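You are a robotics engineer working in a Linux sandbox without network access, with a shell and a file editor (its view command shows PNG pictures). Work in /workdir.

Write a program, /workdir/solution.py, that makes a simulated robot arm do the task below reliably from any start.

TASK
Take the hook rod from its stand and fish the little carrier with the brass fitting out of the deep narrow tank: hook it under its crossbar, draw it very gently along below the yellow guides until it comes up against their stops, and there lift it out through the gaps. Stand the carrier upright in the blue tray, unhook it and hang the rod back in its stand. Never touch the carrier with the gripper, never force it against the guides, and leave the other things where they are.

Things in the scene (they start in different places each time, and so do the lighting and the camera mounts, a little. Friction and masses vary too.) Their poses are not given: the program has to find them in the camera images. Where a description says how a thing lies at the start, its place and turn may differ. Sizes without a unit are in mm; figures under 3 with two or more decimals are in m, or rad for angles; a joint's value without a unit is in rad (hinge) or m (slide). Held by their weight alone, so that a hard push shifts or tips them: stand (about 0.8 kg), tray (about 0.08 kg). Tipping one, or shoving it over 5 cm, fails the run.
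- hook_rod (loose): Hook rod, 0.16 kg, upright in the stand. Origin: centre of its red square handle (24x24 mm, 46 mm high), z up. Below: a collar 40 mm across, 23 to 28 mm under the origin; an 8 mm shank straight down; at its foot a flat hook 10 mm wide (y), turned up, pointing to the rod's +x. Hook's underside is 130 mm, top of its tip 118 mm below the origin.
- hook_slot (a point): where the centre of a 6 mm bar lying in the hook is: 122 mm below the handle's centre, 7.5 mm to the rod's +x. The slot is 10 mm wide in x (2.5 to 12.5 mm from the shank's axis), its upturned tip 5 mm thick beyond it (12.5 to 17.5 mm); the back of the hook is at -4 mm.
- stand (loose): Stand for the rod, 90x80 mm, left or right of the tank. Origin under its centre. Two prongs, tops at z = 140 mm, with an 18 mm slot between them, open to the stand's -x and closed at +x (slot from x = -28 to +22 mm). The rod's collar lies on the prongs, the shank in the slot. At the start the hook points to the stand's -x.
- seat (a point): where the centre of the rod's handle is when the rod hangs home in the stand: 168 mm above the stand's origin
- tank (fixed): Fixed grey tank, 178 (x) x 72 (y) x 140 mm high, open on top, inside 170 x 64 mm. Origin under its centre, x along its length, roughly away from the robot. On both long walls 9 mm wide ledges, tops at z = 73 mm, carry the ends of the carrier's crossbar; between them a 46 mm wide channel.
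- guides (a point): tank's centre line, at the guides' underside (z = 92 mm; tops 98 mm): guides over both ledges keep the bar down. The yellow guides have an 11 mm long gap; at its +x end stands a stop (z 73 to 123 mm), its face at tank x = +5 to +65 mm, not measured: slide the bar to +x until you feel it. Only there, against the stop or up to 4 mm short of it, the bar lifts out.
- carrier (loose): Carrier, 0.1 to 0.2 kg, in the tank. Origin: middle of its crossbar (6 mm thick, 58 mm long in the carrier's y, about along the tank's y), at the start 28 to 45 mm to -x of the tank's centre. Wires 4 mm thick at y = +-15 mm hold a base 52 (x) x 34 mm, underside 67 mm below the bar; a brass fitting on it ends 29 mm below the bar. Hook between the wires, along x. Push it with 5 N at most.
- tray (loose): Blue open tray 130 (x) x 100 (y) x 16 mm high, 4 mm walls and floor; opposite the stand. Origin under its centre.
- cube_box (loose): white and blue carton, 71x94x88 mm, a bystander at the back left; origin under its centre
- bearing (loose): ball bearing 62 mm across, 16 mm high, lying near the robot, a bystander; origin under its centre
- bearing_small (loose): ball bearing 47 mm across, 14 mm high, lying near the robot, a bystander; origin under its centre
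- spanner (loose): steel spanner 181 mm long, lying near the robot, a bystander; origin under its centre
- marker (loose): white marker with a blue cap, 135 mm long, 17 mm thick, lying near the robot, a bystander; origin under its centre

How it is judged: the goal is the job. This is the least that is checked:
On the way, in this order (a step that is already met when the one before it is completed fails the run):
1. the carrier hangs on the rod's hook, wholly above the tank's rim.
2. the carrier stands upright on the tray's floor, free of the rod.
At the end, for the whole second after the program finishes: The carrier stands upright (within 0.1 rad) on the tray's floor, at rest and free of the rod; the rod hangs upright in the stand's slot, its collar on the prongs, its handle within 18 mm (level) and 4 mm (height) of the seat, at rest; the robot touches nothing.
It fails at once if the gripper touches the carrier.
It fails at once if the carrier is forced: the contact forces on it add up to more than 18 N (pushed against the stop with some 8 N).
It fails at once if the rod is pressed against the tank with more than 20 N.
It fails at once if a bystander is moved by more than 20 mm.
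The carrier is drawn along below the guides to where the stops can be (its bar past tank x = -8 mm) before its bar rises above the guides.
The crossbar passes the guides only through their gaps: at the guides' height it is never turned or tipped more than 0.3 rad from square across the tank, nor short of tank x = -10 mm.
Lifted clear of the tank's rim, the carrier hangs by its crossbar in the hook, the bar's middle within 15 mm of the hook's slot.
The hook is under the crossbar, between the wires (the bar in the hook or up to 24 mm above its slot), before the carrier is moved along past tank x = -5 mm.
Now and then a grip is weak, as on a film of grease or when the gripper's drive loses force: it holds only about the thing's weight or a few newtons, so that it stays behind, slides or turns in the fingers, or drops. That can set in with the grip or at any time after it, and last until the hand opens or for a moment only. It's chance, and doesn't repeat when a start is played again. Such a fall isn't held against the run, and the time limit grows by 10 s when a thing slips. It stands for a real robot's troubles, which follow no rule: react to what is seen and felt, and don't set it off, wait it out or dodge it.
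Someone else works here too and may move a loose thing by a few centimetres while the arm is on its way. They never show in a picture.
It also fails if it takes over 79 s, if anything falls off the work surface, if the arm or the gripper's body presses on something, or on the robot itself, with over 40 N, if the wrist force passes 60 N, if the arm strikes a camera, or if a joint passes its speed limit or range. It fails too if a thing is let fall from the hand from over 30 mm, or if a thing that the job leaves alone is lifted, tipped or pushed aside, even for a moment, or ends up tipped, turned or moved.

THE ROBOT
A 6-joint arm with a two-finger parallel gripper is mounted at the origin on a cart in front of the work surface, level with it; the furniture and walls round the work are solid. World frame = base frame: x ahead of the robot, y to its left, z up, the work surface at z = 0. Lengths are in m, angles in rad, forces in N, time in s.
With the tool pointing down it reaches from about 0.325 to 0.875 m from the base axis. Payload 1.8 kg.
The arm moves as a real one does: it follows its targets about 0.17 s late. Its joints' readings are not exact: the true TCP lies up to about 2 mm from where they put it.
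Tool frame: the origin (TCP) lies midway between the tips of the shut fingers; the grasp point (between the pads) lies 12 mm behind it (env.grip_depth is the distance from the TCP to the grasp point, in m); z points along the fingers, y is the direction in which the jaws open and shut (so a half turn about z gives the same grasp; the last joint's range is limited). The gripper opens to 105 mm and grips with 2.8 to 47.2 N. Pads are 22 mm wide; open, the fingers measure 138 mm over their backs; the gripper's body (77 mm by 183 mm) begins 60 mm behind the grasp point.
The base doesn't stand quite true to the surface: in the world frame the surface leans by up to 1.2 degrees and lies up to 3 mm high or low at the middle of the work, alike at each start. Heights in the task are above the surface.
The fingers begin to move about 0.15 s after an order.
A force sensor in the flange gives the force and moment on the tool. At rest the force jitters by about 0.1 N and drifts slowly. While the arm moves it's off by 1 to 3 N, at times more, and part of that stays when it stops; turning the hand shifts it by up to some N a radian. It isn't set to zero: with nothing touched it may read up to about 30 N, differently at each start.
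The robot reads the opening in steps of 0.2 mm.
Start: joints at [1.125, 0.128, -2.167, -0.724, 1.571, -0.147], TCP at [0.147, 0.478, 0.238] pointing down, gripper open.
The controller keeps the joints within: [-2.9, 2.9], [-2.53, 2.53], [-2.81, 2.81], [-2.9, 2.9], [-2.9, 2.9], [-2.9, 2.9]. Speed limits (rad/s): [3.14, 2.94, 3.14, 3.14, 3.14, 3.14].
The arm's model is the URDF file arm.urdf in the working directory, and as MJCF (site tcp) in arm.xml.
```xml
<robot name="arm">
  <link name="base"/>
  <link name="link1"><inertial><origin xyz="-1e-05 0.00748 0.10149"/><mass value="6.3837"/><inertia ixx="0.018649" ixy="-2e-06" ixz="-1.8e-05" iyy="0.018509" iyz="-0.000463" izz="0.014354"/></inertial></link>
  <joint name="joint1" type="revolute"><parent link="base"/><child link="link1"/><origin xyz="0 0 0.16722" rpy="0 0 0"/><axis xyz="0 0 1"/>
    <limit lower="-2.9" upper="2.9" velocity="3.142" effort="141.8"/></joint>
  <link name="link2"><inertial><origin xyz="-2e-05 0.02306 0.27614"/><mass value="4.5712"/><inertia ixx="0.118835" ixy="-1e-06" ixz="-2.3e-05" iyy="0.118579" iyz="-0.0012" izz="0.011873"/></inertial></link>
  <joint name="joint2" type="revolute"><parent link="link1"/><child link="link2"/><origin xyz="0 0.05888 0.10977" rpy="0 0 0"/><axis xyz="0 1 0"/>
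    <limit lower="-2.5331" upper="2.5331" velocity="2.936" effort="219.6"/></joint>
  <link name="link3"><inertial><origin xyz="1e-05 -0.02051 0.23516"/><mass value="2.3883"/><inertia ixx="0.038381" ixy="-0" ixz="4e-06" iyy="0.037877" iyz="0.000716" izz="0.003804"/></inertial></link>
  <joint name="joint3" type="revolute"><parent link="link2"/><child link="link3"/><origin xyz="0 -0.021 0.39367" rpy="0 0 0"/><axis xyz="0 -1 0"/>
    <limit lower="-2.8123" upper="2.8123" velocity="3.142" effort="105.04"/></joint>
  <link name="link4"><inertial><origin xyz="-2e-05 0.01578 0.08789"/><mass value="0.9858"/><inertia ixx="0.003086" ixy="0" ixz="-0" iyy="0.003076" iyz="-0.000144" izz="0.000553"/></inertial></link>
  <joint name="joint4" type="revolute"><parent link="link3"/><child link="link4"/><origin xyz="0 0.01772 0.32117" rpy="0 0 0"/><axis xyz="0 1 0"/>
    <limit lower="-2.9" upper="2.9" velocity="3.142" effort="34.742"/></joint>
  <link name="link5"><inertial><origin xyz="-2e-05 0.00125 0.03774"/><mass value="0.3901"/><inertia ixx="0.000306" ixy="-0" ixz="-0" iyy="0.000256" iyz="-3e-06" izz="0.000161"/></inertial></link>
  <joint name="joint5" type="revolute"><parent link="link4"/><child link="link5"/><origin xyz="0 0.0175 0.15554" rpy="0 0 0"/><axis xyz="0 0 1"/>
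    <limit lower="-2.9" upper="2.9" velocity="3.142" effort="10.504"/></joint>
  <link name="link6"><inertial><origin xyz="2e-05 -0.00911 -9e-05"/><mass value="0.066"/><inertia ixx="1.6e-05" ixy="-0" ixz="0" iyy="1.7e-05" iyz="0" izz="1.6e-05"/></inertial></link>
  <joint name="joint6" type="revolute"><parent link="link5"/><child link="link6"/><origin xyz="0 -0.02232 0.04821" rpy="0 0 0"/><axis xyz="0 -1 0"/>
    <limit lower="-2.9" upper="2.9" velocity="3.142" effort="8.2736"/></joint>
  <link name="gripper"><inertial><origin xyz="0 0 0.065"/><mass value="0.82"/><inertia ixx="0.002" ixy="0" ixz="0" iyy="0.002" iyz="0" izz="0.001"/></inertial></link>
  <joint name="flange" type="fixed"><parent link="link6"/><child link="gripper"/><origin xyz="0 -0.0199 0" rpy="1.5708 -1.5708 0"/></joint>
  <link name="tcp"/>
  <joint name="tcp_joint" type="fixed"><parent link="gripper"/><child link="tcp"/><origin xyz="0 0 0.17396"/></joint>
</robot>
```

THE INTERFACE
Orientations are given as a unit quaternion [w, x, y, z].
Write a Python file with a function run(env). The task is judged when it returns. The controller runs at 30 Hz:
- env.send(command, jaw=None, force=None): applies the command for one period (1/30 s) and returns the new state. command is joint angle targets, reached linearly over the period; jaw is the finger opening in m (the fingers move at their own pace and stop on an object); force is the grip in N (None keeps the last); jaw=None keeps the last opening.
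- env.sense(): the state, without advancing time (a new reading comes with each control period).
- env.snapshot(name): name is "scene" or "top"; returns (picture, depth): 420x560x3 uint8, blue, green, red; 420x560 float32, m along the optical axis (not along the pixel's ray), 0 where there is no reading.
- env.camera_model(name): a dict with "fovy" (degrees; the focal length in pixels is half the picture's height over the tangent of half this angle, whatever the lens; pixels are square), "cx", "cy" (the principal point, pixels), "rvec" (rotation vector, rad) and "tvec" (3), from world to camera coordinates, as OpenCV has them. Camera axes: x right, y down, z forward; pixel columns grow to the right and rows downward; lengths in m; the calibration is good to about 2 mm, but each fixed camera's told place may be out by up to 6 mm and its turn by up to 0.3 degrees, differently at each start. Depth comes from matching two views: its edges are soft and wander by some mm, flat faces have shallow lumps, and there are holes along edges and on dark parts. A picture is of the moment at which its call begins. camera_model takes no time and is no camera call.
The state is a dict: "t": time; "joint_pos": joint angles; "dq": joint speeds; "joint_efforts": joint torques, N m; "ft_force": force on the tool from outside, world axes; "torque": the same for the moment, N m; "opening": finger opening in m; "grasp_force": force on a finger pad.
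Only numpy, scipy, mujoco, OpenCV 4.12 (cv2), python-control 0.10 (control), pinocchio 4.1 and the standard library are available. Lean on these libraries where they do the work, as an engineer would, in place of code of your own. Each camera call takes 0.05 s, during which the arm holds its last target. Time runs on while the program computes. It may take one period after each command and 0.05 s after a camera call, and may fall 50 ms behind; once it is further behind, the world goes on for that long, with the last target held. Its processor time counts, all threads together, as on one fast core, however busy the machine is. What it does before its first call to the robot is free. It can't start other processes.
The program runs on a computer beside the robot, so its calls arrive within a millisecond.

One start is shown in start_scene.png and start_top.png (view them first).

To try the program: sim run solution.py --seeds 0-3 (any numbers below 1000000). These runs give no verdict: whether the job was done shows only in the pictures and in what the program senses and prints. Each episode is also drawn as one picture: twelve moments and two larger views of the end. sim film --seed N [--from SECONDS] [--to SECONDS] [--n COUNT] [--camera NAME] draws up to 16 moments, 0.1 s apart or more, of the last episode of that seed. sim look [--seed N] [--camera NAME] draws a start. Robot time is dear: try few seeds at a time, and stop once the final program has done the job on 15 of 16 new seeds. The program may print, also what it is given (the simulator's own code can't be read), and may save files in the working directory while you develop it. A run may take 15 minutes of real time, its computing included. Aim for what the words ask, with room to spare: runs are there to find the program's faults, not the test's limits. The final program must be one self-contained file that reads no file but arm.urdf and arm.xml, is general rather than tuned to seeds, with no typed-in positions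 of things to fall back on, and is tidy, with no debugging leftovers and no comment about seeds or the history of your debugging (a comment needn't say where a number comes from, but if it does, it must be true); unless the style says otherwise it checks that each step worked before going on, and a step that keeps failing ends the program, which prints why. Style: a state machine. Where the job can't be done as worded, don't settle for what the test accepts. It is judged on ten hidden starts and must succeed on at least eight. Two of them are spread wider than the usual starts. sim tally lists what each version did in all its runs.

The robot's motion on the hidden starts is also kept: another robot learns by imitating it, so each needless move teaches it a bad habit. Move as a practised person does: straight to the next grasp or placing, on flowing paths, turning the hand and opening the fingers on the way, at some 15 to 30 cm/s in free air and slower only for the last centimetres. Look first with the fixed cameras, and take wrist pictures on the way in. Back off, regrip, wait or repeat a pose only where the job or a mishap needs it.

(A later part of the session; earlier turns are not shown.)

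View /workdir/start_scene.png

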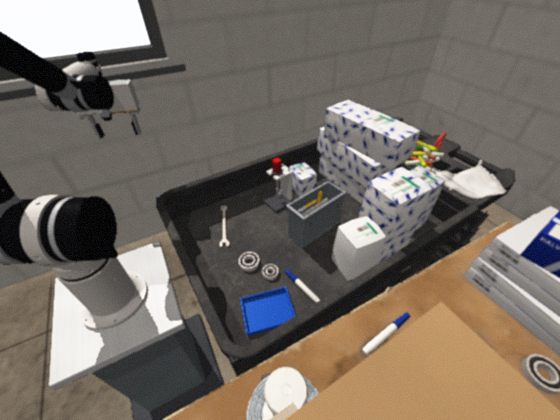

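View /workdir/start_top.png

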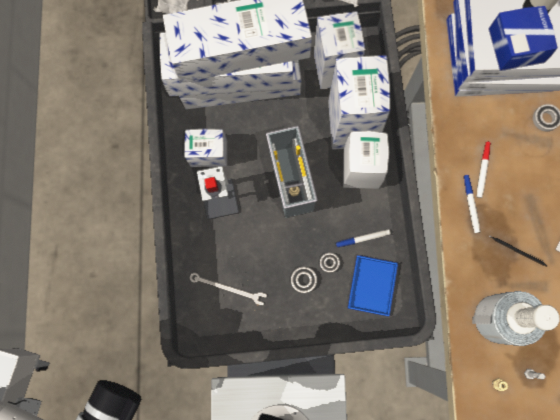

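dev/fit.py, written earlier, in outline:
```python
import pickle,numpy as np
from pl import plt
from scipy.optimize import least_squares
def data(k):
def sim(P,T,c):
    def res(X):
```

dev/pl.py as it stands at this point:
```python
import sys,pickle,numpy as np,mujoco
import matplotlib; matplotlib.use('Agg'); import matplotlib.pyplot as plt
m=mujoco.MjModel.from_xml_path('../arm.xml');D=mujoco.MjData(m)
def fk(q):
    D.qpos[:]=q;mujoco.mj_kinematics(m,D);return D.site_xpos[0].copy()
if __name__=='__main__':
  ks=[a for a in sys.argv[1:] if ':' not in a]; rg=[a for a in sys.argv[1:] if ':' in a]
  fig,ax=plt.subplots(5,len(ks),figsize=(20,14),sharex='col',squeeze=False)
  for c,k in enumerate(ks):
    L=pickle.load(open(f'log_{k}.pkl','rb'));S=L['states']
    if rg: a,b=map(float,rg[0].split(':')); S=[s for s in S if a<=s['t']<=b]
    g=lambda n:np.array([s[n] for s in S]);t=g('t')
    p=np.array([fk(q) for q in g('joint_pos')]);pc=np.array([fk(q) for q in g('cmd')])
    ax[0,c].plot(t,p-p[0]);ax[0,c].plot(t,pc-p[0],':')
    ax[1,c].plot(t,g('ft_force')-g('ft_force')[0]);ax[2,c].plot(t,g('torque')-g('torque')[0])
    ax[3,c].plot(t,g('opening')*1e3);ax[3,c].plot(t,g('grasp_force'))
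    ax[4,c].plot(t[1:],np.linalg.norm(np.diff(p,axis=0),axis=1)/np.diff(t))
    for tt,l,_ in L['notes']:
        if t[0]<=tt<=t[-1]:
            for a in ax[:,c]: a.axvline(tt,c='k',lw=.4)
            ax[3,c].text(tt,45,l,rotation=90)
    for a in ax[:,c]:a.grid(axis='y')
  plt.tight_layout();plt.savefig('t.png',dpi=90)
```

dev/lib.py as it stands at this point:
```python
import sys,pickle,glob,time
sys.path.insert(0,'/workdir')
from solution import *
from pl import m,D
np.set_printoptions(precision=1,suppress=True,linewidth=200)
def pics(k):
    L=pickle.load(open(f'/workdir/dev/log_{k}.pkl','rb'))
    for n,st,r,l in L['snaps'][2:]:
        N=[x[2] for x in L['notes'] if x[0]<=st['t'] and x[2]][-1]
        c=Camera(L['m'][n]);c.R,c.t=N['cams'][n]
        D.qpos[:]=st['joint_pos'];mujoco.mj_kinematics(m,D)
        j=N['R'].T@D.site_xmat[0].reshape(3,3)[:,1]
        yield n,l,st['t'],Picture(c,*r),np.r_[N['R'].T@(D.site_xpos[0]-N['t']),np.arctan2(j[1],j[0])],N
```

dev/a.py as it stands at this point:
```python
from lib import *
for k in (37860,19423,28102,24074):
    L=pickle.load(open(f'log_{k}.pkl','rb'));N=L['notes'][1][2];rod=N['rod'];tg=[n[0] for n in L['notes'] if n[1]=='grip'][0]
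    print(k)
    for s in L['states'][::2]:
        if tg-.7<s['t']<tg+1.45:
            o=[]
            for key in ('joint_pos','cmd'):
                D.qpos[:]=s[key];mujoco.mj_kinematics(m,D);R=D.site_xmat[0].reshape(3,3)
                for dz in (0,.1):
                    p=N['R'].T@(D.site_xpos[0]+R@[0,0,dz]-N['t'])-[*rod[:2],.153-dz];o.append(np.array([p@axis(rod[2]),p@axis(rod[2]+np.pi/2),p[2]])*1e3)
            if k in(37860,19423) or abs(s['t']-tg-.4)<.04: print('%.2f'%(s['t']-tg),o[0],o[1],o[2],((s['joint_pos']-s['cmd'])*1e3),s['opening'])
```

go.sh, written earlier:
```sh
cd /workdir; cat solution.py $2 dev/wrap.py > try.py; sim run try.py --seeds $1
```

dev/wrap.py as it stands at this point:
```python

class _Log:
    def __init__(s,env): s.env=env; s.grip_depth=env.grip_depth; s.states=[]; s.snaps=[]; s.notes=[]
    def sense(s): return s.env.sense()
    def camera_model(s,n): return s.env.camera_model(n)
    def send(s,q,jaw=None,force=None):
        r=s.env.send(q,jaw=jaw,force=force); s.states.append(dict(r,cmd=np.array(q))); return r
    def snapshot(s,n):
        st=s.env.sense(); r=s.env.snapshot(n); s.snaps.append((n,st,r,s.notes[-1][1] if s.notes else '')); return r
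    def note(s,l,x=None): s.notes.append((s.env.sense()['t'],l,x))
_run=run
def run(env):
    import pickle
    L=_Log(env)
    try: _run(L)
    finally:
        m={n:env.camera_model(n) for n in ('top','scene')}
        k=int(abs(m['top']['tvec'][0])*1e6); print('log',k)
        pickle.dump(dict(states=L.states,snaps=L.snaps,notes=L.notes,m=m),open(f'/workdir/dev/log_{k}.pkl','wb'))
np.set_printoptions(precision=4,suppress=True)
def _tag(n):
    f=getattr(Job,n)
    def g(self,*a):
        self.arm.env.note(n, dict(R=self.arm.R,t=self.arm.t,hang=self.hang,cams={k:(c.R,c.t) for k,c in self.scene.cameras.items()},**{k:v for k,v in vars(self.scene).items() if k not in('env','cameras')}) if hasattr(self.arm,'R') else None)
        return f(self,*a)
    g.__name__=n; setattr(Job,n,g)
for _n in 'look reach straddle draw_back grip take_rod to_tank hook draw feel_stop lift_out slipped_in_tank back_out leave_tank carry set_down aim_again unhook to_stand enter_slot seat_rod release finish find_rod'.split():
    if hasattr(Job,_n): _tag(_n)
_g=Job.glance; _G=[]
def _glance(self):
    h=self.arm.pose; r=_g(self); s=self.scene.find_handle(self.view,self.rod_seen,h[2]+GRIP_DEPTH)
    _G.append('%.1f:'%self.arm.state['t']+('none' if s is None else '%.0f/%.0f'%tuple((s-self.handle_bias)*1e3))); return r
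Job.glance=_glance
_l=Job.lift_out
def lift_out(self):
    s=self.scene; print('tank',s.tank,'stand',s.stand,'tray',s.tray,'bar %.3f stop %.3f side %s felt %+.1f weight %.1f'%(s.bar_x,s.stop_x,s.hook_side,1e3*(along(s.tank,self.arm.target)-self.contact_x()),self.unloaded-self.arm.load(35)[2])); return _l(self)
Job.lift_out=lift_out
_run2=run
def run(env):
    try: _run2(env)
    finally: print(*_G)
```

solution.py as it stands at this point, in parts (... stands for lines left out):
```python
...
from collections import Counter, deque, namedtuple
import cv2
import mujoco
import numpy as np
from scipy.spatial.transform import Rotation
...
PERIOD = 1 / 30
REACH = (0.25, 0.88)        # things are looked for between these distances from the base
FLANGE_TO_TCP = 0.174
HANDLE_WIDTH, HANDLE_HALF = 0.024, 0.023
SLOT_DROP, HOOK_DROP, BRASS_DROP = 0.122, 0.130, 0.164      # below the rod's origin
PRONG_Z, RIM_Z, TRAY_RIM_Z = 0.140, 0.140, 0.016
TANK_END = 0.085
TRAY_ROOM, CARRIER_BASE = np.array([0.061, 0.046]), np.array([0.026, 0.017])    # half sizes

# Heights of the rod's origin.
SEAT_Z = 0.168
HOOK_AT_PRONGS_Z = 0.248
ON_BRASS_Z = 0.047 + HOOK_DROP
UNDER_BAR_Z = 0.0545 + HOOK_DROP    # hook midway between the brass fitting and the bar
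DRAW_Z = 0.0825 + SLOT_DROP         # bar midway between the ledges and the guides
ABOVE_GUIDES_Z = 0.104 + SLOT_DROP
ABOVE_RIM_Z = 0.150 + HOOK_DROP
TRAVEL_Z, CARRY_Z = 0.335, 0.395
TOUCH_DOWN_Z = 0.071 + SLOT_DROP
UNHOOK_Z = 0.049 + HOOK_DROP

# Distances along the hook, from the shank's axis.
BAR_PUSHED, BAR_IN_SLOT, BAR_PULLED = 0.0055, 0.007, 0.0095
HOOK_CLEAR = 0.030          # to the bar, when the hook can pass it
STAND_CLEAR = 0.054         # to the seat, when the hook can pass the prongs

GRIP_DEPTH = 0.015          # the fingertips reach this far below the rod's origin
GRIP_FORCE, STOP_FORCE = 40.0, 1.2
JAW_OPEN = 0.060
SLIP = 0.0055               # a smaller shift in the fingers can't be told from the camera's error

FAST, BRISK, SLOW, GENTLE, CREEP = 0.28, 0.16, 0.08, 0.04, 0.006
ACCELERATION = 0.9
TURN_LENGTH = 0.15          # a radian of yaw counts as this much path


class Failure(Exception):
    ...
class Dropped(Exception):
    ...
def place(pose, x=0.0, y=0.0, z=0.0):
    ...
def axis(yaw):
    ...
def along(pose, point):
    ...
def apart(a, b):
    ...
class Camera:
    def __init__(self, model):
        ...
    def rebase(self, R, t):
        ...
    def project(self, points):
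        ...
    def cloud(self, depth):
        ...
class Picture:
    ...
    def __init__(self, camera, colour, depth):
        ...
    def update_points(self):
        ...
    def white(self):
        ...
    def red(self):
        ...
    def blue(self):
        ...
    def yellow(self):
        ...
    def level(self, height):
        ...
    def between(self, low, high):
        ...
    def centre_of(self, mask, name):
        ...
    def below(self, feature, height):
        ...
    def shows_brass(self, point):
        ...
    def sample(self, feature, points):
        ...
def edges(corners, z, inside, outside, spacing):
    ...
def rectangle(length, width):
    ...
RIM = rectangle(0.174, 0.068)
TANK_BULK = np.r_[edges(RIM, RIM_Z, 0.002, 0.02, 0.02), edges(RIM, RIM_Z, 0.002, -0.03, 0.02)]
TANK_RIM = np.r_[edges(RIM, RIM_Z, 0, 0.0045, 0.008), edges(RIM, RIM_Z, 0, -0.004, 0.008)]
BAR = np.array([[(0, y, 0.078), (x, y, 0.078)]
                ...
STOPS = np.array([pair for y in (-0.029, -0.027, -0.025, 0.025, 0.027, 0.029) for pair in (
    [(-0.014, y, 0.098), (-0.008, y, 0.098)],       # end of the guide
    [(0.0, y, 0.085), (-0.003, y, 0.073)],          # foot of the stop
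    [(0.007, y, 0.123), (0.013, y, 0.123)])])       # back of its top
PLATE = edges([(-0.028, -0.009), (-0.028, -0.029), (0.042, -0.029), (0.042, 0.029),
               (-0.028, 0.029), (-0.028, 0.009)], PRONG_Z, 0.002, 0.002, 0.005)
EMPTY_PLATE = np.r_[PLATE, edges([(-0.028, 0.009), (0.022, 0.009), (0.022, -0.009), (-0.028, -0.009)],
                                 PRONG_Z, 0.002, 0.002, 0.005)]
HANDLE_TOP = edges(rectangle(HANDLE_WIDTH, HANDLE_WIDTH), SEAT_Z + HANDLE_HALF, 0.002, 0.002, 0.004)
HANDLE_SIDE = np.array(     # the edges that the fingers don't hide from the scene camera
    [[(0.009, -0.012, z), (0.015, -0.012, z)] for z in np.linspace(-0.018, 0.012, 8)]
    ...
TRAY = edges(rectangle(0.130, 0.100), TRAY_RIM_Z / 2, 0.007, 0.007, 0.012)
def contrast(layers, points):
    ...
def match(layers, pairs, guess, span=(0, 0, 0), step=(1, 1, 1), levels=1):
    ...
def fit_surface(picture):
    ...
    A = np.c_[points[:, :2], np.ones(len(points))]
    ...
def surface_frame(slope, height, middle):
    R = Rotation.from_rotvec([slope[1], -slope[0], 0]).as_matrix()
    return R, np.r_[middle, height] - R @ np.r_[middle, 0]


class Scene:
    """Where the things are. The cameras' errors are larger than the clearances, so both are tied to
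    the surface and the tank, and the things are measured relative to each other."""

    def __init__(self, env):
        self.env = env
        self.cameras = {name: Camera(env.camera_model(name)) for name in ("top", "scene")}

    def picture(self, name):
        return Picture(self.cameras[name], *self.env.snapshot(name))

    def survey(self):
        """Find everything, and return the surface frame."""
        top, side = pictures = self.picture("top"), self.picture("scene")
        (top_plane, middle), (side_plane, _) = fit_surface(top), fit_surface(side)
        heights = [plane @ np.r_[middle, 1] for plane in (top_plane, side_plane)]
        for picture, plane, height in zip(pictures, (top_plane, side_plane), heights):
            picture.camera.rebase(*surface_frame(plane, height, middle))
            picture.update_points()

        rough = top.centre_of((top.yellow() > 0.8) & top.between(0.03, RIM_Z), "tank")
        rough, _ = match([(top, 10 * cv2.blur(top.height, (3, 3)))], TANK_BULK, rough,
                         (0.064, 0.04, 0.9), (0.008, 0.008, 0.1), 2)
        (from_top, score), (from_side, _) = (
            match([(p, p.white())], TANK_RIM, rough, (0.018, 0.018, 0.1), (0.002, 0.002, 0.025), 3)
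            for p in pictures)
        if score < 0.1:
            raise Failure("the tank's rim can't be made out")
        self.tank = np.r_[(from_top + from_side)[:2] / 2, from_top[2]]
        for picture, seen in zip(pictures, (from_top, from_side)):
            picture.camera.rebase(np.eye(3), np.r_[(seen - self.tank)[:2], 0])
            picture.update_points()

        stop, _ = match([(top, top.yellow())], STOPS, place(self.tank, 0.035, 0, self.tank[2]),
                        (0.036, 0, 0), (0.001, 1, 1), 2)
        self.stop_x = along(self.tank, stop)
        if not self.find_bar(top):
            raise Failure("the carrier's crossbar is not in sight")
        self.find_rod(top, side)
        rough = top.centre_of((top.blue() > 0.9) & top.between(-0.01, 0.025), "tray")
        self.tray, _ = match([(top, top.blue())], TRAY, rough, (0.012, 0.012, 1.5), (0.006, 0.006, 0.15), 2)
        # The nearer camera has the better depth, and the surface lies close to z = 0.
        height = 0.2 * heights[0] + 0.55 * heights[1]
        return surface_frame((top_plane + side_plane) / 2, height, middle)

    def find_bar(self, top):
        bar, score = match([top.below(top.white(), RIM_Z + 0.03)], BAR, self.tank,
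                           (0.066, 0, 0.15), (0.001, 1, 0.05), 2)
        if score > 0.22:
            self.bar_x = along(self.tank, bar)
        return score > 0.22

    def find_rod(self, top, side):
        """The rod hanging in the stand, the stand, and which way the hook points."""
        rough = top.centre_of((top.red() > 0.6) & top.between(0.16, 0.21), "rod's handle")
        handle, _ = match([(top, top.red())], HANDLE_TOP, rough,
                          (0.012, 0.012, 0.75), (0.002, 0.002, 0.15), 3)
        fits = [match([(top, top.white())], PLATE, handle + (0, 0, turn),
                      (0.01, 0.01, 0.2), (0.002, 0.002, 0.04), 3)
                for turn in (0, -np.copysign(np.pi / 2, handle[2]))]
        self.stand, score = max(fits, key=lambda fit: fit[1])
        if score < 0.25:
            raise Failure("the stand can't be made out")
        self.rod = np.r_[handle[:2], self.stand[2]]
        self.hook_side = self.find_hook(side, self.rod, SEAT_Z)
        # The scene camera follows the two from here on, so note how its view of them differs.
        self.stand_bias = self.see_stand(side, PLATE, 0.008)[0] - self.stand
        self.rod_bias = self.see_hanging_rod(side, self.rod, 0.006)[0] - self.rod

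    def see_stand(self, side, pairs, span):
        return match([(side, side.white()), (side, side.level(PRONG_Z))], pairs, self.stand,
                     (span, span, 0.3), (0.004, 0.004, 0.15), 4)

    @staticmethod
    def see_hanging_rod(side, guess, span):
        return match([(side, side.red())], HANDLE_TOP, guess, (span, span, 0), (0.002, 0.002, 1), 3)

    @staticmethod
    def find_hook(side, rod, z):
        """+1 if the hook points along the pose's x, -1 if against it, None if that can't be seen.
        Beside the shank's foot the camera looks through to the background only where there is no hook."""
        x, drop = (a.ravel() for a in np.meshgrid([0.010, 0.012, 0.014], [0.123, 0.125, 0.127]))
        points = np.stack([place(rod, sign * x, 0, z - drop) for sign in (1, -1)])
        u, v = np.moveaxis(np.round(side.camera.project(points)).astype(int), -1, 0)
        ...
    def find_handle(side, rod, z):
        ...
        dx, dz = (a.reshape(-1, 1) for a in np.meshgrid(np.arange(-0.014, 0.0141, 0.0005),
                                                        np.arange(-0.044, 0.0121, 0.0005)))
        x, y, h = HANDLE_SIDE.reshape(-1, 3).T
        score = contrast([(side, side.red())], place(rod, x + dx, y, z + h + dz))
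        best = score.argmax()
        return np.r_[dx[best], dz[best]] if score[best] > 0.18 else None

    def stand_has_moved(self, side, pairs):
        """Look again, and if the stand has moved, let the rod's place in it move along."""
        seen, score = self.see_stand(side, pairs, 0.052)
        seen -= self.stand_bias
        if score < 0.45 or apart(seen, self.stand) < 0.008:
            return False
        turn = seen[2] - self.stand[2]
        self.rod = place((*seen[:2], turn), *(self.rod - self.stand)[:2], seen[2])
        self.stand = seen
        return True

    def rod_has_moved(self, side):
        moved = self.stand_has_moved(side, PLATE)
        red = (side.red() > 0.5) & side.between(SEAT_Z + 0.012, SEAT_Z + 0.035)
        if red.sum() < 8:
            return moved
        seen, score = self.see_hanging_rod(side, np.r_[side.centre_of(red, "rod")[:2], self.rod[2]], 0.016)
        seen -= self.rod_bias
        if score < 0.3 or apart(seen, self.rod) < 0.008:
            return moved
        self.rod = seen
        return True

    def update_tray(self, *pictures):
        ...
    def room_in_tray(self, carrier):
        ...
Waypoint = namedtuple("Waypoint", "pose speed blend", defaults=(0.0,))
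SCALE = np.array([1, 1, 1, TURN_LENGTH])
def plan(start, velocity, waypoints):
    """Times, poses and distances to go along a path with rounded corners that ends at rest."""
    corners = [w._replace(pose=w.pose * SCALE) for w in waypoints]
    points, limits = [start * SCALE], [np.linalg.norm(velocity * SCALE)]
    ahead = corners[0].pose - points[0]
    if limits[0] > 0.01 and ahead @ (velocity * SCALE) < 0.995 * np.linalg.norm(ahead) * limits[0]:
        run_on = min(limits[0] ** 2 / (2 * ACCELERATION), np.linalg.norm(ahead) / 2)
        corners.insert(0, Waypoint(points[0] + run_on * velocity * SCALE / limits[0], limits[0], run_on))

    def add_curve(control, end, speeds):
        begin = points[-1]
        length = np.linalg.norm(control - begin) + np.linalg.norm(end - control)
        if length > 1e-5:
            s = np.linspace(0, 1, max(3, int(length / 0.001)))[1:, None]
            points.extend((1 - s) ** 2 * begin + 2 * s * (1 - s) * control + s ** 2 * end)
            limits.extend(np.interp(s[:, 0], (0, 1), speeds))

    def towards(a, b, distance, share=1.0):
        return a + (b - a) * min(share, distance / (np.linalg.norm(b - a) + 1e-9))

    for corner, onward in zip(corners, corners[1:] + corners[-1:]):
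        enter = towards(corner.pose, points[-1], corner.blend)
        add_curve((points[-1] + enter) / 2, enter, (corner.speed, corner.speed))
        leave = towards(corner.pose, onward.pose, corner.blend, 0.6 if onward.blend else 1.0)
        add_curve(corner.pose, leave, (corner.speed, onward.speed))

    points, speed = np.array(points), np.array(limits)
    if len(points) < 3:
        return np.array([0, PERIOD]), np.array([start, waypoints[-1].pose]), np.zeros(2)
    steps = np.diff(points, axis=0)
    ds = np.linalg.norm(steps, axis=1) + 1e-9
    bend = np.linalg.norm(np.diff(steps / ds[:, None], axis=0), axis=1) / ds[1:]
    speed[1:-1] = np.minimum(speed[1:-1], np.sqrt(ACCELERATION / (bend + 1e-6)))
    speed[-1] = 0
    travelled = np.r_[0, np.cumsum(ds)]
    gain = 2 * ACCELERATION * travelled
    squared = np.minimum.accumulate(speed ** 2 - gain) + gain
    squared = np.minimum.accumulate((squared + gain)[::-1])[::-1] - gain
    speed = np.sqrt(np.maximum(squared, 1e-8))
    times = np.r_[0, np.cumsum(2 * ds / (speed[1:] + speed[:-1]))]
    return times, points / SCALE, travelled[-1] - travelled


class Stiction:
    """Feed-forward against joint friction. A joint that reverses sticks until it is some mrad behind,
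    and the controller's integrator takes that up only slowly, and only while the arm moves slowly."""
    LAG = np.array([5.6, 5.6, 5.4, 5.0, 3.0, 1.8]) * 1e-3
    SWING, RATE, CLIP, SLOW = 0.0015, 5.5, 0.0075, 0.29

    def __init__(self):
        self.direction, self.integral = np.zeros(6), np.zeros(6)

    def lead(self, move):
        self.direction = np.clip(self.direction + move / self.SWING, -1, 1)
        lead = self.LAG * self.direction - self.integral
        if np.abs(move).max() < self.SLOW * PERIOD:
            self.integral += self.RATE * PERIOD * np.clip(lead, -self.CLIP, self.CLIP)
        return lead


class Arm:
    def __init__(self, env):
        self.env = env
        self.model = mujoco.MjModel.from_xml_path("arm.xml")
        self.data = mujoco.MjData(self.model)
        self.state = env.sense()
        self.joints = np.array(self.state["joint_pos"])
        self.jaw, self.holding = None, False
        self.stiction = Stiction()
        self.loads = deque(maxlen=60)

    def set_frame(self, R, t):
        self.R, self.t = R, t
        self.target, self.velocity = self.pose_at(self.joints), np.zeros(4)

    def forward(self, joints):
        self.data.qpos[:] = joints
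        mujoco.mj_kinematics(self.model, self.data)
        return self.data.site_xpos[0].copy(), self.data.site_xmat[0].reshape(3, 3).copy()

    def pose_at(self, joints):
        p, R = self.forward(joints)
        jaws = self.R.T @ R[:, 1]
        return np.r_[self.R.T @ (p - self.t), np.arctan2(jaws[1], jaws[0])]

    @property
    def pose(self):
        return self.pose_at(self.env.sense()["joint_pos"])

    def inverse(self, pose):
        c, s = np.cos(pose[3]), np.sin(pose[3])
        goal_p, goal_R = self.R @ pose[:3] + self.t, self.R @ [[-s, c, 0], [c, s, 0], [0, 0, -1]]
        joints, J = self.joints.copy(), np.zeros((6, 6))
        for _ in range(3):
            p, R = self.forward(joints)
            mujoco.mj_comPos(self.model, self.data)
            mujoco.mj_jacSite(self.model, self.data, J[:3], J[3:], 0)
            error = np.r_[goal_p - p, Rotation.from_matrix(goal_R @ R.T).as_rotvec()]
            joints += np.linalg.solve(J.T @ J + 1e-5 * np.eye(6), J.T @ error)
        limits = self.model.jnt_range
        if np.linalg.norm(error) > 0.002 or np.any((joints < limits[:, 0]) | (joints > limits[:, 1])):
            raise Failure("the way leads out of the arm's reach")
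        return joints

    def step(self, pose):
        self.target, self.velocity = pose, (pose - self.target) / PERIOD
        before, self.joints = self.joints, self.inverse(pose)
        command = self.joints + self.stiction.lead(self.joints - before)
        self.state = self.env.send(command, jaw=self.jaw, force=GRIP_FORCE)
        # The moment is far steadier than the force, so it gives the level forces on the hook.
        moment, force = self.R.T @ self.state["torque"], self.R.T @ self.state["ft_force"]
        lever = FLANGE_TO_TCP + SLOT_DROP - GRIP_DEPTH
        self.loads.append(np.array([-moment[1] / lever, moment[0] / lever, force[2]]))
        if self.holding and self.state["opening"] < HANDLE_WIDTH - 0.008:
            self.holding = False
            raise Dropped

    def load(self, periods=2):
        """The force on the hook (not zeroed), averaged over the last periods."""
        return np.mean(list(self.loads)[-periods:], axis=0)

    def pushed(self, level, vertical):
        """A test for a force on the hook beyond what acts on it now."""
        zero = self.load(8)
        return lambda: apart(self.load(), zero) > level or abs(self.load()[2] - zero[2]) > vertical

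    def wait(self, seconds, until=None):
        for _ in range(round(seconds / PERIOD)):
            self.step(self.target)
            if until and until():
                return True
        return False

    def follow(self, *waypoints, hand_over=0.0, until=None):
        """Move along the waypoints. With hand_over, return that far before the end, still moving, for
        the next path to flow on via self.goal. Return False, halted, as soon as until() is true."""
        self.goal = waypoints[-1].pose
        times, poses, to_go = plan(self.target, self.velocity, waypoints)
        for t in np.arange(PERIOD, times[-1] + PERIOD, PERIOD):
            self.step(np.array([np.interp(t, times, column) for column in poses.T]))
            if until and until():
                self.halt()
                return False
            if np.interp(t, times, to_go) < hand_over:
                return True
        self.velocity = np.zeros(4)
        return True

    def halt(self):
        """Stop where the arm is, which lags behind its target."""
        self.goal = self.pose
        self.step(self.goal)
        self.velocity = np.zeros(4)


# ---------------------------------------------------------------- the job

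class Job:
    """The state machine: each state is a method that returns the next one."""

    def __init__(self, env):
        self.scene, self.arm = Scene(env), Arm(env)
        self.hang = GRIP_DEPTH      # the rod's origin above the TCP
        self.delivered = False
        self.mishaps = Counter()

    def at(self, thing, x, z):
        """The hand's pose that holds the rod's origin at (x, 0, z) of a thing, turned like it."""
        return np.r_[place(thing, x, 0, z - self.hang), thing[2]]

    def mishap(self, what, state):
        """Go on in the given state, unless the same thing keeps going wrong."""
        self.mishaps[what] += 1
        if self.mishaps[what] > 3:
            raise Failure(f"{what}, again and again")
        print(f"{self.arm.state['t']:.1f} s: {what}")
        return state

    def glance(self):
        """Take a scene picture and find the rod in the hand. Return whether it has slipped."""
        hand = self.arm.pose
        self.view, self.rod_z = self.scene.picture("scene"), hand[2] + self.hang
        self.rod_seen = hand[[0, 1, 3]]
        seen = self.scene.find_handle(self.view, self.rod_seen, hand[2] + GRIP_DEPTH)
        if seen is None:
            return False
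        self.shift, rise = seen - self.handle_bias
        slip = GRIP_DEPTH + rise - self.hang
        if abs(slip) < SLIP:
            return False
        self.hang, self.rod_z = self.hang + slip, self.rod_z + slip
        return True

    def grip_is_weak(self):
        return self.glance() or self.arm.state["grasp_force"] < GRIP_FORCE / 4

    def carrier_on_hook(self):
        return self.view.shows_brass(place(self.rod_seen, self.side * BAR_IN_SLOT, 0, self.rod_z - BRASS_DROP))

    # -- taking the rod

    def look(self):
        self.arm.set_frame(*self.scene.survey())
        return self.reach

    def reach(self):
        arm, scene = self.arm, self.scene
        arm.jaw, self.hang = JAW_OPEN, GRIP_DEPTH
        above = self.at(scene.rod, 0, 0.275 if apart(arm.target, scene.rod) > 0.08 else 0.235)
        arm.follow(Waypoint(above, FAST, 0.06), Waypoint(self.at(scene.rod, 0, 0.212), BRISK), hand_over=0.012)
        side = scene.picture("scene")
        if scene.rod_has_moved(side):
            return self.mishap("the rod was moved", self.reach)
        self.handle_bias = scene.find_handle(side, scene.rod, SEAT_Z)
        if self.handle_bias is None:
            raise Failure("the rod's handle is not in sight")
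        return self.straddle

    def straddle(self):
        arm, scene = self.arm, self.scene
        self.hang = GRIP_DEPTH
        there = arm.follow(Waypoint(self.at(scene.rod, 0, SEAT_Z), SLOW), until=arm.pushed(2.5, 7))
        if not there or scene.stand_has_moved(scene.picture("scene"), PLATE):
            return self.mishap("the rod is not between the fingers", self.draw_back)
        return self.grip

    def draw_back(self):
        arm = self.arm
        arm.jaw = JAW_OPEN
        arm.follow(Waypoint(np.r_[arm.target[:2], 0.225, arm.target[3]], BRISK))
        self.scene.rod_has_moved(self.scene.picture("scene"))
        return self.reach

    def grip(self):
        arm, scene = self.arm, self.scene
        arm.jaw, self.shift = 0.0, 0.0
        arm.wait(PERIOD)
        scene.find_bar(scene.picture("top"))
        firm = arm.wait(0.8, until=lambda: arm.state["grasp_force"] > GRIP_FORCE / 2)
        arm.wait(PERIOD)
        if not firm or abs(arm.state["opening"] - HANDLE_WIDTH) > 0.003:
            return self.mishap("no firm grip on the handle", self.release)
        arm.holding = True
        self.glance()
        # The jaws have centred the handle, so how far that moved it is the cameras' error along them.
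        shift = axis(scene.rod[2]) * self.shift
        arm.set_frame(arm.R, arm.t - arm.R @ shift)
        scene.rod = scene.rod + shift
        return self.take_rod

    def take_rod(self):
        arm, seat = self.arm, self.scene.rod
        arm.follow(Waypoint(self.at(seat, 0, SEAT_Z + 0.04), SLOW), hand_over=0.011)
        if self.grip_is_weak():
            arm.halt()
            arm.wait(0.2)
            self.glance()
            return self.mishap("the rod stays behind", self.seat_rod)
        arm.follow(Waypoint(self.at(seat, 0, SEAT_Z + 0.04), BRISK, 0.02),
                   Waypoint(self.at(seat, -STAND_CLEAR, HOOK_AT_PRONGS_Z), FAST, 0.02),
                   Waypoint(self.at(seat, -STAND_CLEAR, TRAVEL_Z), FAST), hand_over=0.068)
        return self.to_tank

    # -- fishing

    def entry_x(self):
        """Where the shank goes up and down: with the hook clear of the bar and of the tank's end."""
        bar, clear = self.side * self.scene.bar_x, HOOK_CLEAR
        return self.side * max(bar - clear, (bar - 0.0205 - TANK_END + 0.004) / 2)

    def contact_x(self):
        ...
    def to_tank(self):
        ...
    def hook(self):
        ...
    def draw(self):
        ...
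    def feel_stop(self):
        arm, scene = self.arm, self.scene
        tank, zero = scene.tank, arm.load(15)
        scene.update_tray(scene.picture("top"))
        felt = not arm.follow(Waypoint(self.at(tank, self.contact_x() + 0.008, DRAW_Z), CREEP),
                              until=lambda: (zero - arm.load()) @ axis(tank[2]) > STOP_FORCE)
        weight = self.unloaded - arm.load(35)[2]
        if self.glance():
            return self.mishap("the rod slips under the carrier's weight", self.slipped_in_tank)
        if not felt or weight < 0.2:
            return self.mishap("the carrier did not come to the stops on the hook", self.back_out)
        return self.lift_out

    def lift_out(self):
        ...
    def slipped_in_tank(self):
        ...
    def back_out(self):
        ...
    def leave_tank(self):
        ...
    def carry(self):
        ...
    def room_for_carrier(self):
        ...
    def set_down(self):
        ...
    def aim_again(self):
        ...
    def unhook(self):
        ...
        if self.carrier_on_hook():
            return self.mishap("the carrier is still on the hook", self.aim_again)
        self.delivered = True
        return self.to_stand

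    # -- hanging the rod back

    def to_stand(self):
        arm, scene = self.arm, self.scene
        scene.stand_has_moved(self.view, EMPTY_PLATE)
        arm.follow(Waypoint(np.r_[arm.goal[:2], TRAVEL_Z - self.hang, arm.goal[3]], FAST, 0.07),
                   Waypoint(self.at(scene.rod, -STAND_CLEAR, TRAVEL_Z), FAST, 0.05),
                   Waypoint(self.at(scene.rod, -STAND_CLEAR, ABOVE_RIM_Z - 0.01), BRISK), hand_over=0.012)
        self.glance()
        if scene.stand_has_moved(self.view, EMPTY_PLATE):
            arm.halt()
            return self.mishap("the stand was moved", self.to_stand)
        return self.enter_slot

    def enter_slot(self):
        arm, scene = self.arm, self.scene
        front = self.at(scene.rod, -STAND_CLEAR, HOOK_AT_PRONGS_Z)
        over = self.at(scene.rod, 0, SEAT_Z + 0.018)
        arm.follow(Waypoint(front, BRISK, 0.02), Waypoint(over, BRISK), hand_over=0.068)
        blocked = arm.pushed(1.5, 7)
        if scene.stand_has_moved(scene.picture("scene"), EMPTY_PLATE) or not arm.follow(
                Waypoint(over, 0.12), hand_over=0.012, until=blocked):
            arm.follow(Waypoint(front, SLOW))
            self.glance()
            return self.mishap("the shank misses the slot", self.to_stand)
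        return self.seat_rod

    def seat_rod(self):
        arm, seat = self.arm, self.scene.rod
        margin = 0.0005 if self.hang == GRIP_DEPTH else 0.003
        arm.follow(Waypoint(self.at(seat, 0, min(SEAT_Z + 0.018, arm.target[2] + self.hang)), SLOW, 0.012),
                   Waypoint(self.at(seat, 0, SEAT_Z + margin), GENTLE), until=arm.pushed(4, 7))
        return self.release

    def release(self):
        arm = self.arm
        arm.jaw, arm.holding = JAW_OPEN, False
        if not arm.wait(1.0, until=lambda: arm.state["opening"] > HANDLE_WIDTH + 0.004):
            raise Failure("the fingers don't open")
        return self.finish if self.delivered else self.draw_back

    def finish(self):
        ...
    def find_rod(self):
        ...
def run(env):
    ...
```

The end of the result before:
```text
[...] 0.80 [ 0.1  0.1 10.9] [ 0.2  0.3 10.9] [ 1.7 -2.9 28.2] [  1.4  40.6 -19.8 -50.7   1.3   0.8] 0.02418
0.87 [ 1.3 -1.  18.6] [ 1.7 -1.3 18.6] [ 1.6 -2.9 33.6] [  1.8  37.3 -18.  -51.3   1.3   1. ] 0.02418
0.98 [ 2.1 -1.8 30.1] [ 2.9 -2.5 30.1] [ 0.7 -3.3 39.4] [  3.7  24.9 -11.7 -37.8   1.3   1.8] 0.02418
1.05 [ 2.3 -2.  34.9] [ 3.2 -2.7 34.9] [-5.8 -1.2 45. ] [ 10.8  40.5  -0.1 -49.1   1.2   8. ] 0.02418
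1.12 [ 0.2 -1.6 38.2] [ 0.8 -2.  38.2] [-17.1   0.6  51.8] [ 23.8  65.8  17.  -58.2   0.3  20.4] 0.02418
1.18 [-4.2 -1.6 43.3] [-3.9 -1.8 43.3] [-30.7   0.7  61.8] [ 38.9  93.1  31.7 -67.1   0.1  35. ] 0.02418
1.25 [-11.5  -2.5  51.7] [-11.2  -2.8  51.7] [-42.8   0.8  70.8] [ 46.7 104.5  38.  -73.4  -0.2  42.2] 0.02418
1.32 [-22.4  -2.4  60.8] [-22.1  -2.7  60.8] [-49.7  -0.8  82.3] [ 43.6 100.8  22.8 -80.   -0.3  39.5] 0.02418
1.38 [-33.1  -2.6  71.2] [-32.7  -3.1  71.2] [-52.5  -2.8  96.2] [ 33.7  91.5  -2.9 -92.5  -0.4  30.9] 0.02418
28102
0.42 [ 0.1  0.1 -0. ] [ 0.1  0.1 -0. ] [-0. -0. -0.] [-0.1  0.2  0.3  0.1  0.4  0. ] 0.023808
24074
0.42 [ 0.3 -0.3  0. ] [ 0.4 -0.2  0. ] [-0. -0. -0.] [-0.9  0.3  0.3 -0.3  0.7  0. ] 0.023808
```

```bash
cd /workdir/dev; cat > fb.py <<'E'
from fit import data,np
from pl import m,D,mujoco
def hook(q):
    D.qpos[:]=q;mujoco.mj_kinematics(m,D);return D.site_xpos[0]+.108*D.site_xmat[0].reshape(3,3)[:,2]
t,q,T,c,_=data(26847);cs=np.array([np.interp(np.arange(t[0],t[-1],1/30),T,x) for x in c.T]).T
class Servo:
    def __init__(s,q,fs,gate,d=.068,tf=.094): s.r=q.copy();s.q=q.copy();s.z=0*q;s.buf=[q.copy()]*int(d*300);s.last=q.copy();s.fc=np.array([6.7,6.9,6.3,5.9,3.5,2.1])*1e-3*fs;s.gate=gate;s.tf=tf
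    def send(s,c):
        H=1/300
        for k in range(10):
            s.buf.append(s.last+(c-s.last)*(k+1)/10);rv=(s.buf.pop(0)-s.r)/(s.tf+H);s.r+=rv*H;e=s.r-s.q
            if abs(rv).max()<s.gate: s.z+=5.5*np.clip(e,-.0075,.0075)*H
            u=e+s.z;s.q=s.q+np.sign(u)*np.maximum(abs(u)-s.fc,0)*.5
        s.last=c;return s.q
for K,Ki in ((0,0),(.5,0),(1,0),(.5,2)):
  o=[]
  for fs,gate,tf in ((1,.29,.094),(.7,.29,.094),(1.3,.29,.094),(1,.2,.094),(1,.45,.094),(1,.29,.105)):
    S=Servo(cs[0],fs,gate,tf=tf);I=Servo(cs[0],0,0);J=Servo(cs[0],0,0,tf=tf);F=np.array([5.6,5.6,5.4,5,3,1.8])*1e-3;s=np.zeros(6);z=np.zeros(6);prev=cs[0];e=0*s;E=[];ie=0
    for x in cs:
        d=x-prev;prev=x;s=np.clip(s+d/.0015,-1,1);ff=F*s-z
        if abs(d).max()*30<.29: z=z+5.5/30*np.clip(ff,-.0075,.0075)
        ie=ie*.9+Ki*e/30
        qq=S.send(x+ff+K*np.clip(e,-.006,.006)+ie);e=I.send(x)-qq;E.append(hook(qq)-hook(J.send(x)))
    E=np.linalg.norm(E,axis=1)*1e3;o.append('%.2f/%.1f'%(E.mean(),np.percentile(E,98)))
  print(K,Ki,*o)
E
python fb.py; cat > a.py <<'E'
from lib import *
for k in (37860,19423,28102,24074):
    for n,l,t,p,hand,N in pics(k):
        if l in('feel_stop','unhook','to_stand','enter_slot','straddle') and not (l=='feel_stop' and n=='scene'):
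            st=N['stand'] if k!=37860 or l=='straddle' else np.array([.462,.1155,-.135]);t0=time.time()
            s,sc=match([(p,p.white()),(p,p.level(.14))],EMPTY_PLATE if l!='straddle' else PLATE,st,(.052,.052,.3),(.004,.004,.15),4)
            print(k,n,l,(s-st)*[1e3,1e3,100],N['stand_bias']*[1e3,1e3,100],'%.2f %.3f'%(sc,time.time()-t0))
E
python a.py
```

```text
0 0 1.16/3.4 1.09/2.7 2.30/6.1 2.06/5.9 1.61/5.1 1.22/3.6
0.5 0 0.97/3.0 0.85/2.4 1.71/4.8 1.47/4.5 1.28/4.0 1.11/3.1
1 0 0.93/3.3 0.77/2.5 1.49/4.9 1.27/4.0 1.18/3.5 1.20/3.3
0.5 2 0.89/3.0 0.75/2.5 1.50/4.6 1.24/4.0 1.19/3.6 1.21/3.2
37860 scene straddle [-1.8 -0.3 -9.4] [ -0.7  -0.6 -11.2] 0.69 0.024
37860 top feel_stop [-1.6 -0.8 -1.9] [ -0.7  -0.6 -11.2] 0.76 0.040
37860 scene unhook [-0.  -0.5  5.6] [ -0.7  -0.6 -11.2] 0.57 0.032
37860 scene to_stand [ 0.7 -2.6 -1.9] [ -0.7  -0.6 -11.2] 0.82 0.041
37860 scene enter_slot [ 0.2 -2.  -1.9] [ -0.7  -0.6 -11.2] 0.76 0.033
19423 scene straddle [-1.  -2.7  1.9] [-0.6 -2.2  0. ] 0.68 0.024
19423 top feel_stop [-3.6  1.3 -7.5] [-0.6 -2.2  0. ] 0.84 0.037
19423 scene unhook [-4.9 -0.7 -7.5] [-0.6 -2.2  0. ] 1.13 0.037
19423 scene to_stand [-4.4 -0.8 -7.5] [-0.6 -2.2  0. ] 1.11 0.034
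19423 scene enter_slot [-5.4 -0.8 -5.6] [-0.6 -2.2  0. ] 1.05 0.036
28102 scene straddle [-4.1 -3.3  3.8] [ -1.4  -2.7 -11.2] 0.68 0.023
28102 top feel_stop [0.  0.5 0. ] [ -1.4  -2.7 -11.2] 0.90 0.035
28102 scene unhook [-24.7   4.   28.1] [ -1.4  -2.7 -11.2] 0.11 0.029
28102 scene to_stand [-1.9 -2.6  0. ] [ -1.4  -2.7 -11.2] 0.81 0.035
28102 scene enter_slot [-2.6 -1.9  0. ] [ -1.4  -2.7 -11.2] 0.87 0.032
24074 scene straddle [-4.4 -3.9 -5.6] [-3.1 -1.6 -7.5] 0.58 0.023
24074 top feel_stop [0.1 0.5 0. ] [-3.1 -1.6 -7.5] 0.76 0.035
24074 scene unhook [  1.1 -34.1  31.9] [-3.1 -1.6 -7.5] 0.10 0.026
24074 scene to_stand [ 0.1 -4.7  1.9] [-3.1 -1.6 -7.5] 0.71 0.037
24074 scene enter_slot [-0.2 -4.1  0. ] [-3.1 -1.6 -7.5] 0.78 0.038
```

```bash
cd /workdir; cat > dev/ed.py <<'E'
s=open('/workdir/solution.py').read()
def rep(a,b):
    global s
    assert s.count(a)>=1,a
    s=s.replace(a,b)
def cut(a,b,new):
    global s
    i=s.index(a);j=s.index(b,i) if b else len(s);s=s[:i]+new+s[j:]
def save(): open('/workdir/solution.py','w').write(s)
E
cd dev; python - <<'E'
from ed import *
rep("HOOK_AT_PRONGS_Z = 0.248\n","IN_SLOT_Z, BEFORE_SLOT_Z = 0.184, 0.208   # sliding along the slot, the hook well below the prongs\n")
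rep("STAND_CLEAR = 0.054         # to the seat, when","STAND_CLEAR = 0.060         # to the stand's centre, when")
rep("SLIP = 0.0055               # a smaller shift in the fingers can't be told from the camera's error\n","")
rep('''        self.stand_bias = self.see_stand(side, PLATE, 0.008)[0] - self.stand
''','''        self.stand_bias = (self.see_stand(side, PLATE, 0.008)[0] - self.stand) * (1, 1, 0)
''')
cut("    def see_stand(","    @staticmethod\n    def see_hanging",'''    def see_stand(self, picture, pairs, span):
        return match([(picture, picture.white()), (picture, picture.level(PRONG_Z))], pairs, self.stand,
                     (span, span, 0.3), (0.004, 0.004, 0.15), 4)

''')
cut("    def stand_has_moved(","    def rod_has_moved",'''    def stand_has_moved(self, picture, pairs):
        """Look again, and if the stand has moved, let the rod's place in it move along."""
        seen, score = self.see_stand(picture, pairs, 0.052)
        sharp = picture.camera is self.cameras["top"]
        if not sharp:
            seen -= self.stand_bias
            if abs(seen[2] - self.stand[2]) < 0.12:
                seen[2] = self.stand[2]
        if score < 0.5 or apart(seen, self.stand) < (0.0025 if sharp else 0.008):
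            return False
        turn = seen[2] - self.stand[2]
        self.rod = place((*seen[:2], turn), *(self.rod - self.stand)[:2], seen[2])
        self.stand = seen
        return True

''')
cut("    def glance(","    def grip_is_weak",'''    def before_slot(self, z):
        """The hand's pose in line with the stand's slot and clear of its prongs."""
        scene = self.scene
        return self.at(scene.rod, -STAND_CLEAR - along(scene.stand, scene.rod), z)

    def see_handle(self):
        """Take a scene picture; return how far the handle is seen from where it should be (x, z)."""
        hand = self.arm.pose
        self.view = self.scene.picture("scene")
        self.rod_seen, self.rod_z = hand[[0, 1, 3]], hand[2] + self.hang
        return self.scene.find_handle(self.view, self.rod_seen, self.rod_z)

    def glance(self):
        """Find the rod in the hand and allow for any slip. Return whether there was one.
        The camera's error changes across the work, so the reading is zeroed anew in each place."""
        seen = self.see_handle()
        if seen is None:
            return False
        slip, distance = seen[1] - self.zero_z, apart(self.rod_seen, self.zeroed_at)
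        slipped = abs(slip) > 0.004 + 0.015 * distance
        if slipped:
            self.hang, self.rod_z, self.has_slipped = self.hang + slip, self.rod_z + slip, True
        if distance > 0.1:
            self.zero_z, self.zeroed_at = self.zero_z if slipped else seen[1], self.rod_seen
        return slipped

''')
cut("    def grip(","    # -- fishing",'''    def grip(self):
        arm, scene = self.arm, self.scene
        arm.jaw = 0.0
        arm.wait(PERIOD)
        scene.find_bar(scene.picture("top"))
        firm = arm.wait(0.8, until=lambda: arm.state["grasp_force"] > GRIP_FORCE / 2)
        arm.wait(PERIOD)
        self.hang, self.has_slipped = SEAT_Z - arm.pose[2], False
        seen = self.see_handle()
        if not firm or seen is None or abs(arm.state["opening"] - HANDLE_WIDTH) > 0.003:
            return self.mishap("no firm grip on the handle", self.release)
        arm.holding, self.zero_z, self.zeroed_at = True, seen[1], self.rod_seen
        # The hand is now where the rod is seen: tie the arm's frame to the cameras' there.
        yaw = scene.rod[2]
        scene.rod = place(scene.rod, along(scene.rod, self.rod_seen) + seen[0] - self.handle_bias[0], 0, yaw)
        arm.shift_frame(np.r_[(scene.rod - self.rod_seen)[:2], 0])
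        return self.take_rod

    def take_rod(self):
        arm = self.arm
        front, caught = self.before_slot(BEFORE_SLOT_Z), arm.pushed(2.5, 6)
        lifted = self.at(self.scene.rod, 0, IN_SLOT_Z + 0.004)
        free = arm.follow(Waypoint(lifted, SLOW, 0.012), Waypoint(front, SLOW),
                          hand_over=np.linalg.norm(front - lifted) - 0.012, until=caught)
        if not free or self.grip_is_weak():
            arm.halt()
            arm.wait(0.2)
            self.glance()
            return self.mishap("the rod stays behind", self.seat_rod)
        arm.follow(Waypoint(front, 0.11, 0.02), Waypoint(self.before_slot(TRAVEL_Z), FAST), hand_over=0.068)
        return self.to_tank

''')
rep('''    def forward(self''','''    def shift_frame(self, shift):
        """From now on the hand counts as being farther by this shift."""
        self.t, self.target = self.t - self.R @ shift, self.target + np.r_[shift, 0]

    def forward(self''')
rep('''        scene.update_tray(scene.picture("top"))
''','''        top = scene.picture("top")
        scene.update_tray(top)
        scene.stand_has_moved(top, EMPTY_PLATE)
''')
cut("    def to_stand(","    def release(",'''    def to_stand(self):
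        arm, scene = self.arm, self.scene
        scene.stand_has_moved(self.view, EMPTY_PLATE)
        arm.follow(Waypoint(np.r_[arm.goal[:2], TRAVEL_Z - self.hang, arm.goal[3]], FAST, 0.07),
                   Waypoint(self.before_slot(TRAVEL_Z), FAST, 0.05),
                   Waypoint(self.before_slot(ABOVE_RIM_Z - 0.01), BRISK), hand_over=0.012)
        self.glance()
        if scene.stand_has_moved(self.view, EMPTY_PLATE):
            arm.halt()
            return self.mishap("the stand was moved", self.to_stand)
        return self.enter_slot

    def enter_slot(self):
        arm, scene = self.arm, self.scene
        front, over = self.before_slot(BEFORE_SLOT_Z), self.at(scene.rod, 0, IN_SLOT_Z)
        arm.follow(Waypoint(front, BRISK, 0.02), Waypoint(over, SLOW), hand_over=np.linalg.norm(over - front) - 0.003)
        if scene.stand_has_moved(scene.picture("scene"), EMPTY_PLATE) or not arm.follow(
                Waypoint(over, SLOW), hand_over=0.012, until=arm.pushed(1.5, 7)):
            arm.follow(Waypoint(front, SLOW))
            self.glance()
            return self.mishap("the shank misses the slot", self.to_stand)
        return self.seat_rod

    def seat_rod(self):
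        arm, seat = self.arm, self.scene.rod
        margin = 0.003 if self.has_slipped else 0.001
        arm.follow(Waypoint(self.at(seat, 0, np.clip(arm.target[2] + self.hang, SEAT_Z + margin, IN_SLOT_Z)), SLOW, 0.01),
                   Waypoint(self.at(seat, 0, SEAT_Z + margin), GENTLE), until=arm.pushed(4, 7))
        return self.release

''')
save()
w=open('wrap.py').read()
i=w.index('_g=Job.glance');j=w.index('_l=Job.lift_out')
w=w[:i]+'''_g=Job.see_handle; _G=[]
def _glance(self):
    s=_g(self)
    _G.append('%.1f:'%self.arm.state['t']+('none' if s is None else '%.0f/%.0f(%.0f)'%(*((s-self.handle_bias)*1e3),self.hang*1e3))); return s
Job.see_handle=_glance
'''+w[j:]
open('wrap.py','w').write(w)
E
sh go.sh 9-14 2>&1 | tail -50
```

```text
seed 9: ran (23.75 s)
  peaks (forces smoothed over 0.04 s; joint_speed as a share of its limit): {'wrist_N': 4.82, 'joint_speed': 0.34}; upsets: ['tray was moved 22 mm at 16.6 s']
  printed:
    tank [ 0.5254 -0.047  -0.125 ] stand [ 0.4465 -0.2381  0.1925] tray [0.5403 0.1674 0.3   ] bar -0.031 stop 0.049 side 1 felt +2.2 weight 1.6
    The carrier stands in the tray and the rod hangs in its stand.
    log 19423
    4.5:3/-3(16) 4.9:0/-2(16) 7.0:-1/1(16) 9.2:-1/0(16) 12.6:-1/-1(16) 14.5:-1/0(16) 16.2:-2/3(16) 17.0:0/2(16) 17.9:-2/1(16) 19.9:-1/1(16)
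seed 10: ran (21.72 s, 0.1 s of it while the program computed)
  peaks (forces smoothed over 0.04 s; joint_speed as a share of its limit): {'wrist_N': 4.62, 'joint_speed': 0.36}
  printed:
    tank [ 0.5624 -0.0334 -0.225 ] stand [ 0.5011  0.1046 -0.255 ] tray [ 0.4973 -0.1725  0.225 ] bar -0.029 stop 0.050 side 1 felt -0.6 weight 1.6
    The carrier stands in the tray and the rod hangs in its stand.
    log 37860
    3.6:0/1(18) 4.1:0/-2(18) 5.8:0/-1(18) 8.1:-1/-1(18) 11.0:-1/-1(18) 12.9:-1/-2(18) 14.4:-4/0(18) 15.3:-5/3(18) 16.1:-4/2(18) 17.8:1/-1(18)
seed 11: ran (22.16 s, 0.17 s of it while the program computed)
  peaks (forces smoothed over 0.04 s; joint_speed as a share of its limit): {'wrist_N': 4.82, 'joint_speed': 0.39}
  printed:
    tank [ 0.4937 -0.0677  0.1187] stand [ 0.4185  0.1246 -0.33  ] tray [ 0.4428 -0.2247 -0.225 ] bar -0.041 stop 0.036 side 1 felt +1.9 weight 1.6
    The carrier stands in the tray and the rod hangs in its stand.
    log 34042
    3.4:-5/1(15) 3.9:1/-1(15) 5.9:-2/4(15) 8.2:-2/2(15) 11.4:-4/1(15) 13.4:-3/-1(15) 14.9:-1/4(15) 15.7:-1/2(15) 16.6:-1/-2(15) 18.4:1/7(9)
seed 12: ran (20.94 s, 0.06 s of it while the program computed)
  peaks (forces smoothed over 0.04 s; joint_speed as a share of its limit): {'wrist_N': 4.52, 'joint_speed': 0.39}
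  printed:
    tank [ 0.4821 -0.0549 -0.1375] stand [0.4292 0.1425 0.1275] tray [ 0.4388 -0.1867 -0.3   ] bar -0.035 stop 0.021 side 1 felt +0.8 weight 1.7
    The carrier stands in the tray and the rod hangs in its stand.
    log 49734
    3.3:2/0(15) 3.8:1/-1(15) 5.7:0/0(15) 7.9:-1/1(15) 10.5:-1/0(15) 12.4:-1/-1(15) 13.8:0/0(15) 14.6:-1/1(15) 15.5:1/0(15) 17.1:0/-1(15)
seed 13: ran (22.63 s, 0.05 s of it while the program computed)
  peaks (forces smoothed over 0.04 s; joint_speed as a share of its limit): {'wrist_N': 4.74, 'joint_speed': 0.3}; upsets: ['tray was moved 32 mm at 7.5 s']
  printed:
    tank [ 0.5542 -0.0338 -0.0438] stand [ 0.5189 -0.2054  0.1175] tray [0.5737 0.0797 0.15  ] bar -0.042 stop 0.032 side 1 felt +1.0 weight 1.6
    The carrier stands in the tray and the rod hangs in its stand.
    log 12672
    4.5:1/-1(15) 5.0:0/1(15) 6.9:1/-1(15) 9.1:2/-1(15) 12.2:1/-1(15) 14.1:1/-1(15) 15.4:1/-2(15) 16.3:1/-1(15) 17.2:3/-2(15) 18.8:1/0(15)
seed 14: ran (24.09 s, 0.07 s of it while the program computed)
  peaks (forces smoothed over 0.04 s; joint_speed as a share of its limit): {'wrist_N': 5.12, 'joint_speed': 0.38}
  printed:
    tank [ 0.5026 -0.009  -0.1625] stand [ 0.4269 -0.1771  0.2525] tray [0.5675 0.1743 0.15  ] bar -0.029 stop 0.045 side 1 felt +3.5 weight 2.0
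    16.0 s: the tray was moved
    The carrier stands in the tray and the rod hangs in its stand.
    log 13416
    4.4:1/-1(15) 4.8:1/0(15) 6.8:-3/1(15) 9.0:-2/1(15) 12.5:-2/1(15) 14.5:-3/1(15) 16.0:-3/3(15) 16.6:-2/2(15) 17.4:-3/3(15) 18.2:-3/2(15) 20.2:0/0(15)
seed 9 drawn, picture: /workdir/pics/film_30_9.png
seed 10 drawn, picture: /workdir/pics/film_30_10.png
seed 11 drawn, picture: /workdir/pics/film_30_11.png
seed 12 drawn, picture: /workdir/pics/film_30_12.png
seed 13 drawn, picture: /workdir/pics/film_30_13.png
seed 14 drawn, picture: /workdir/pics/film_30_14.png
6 run
```

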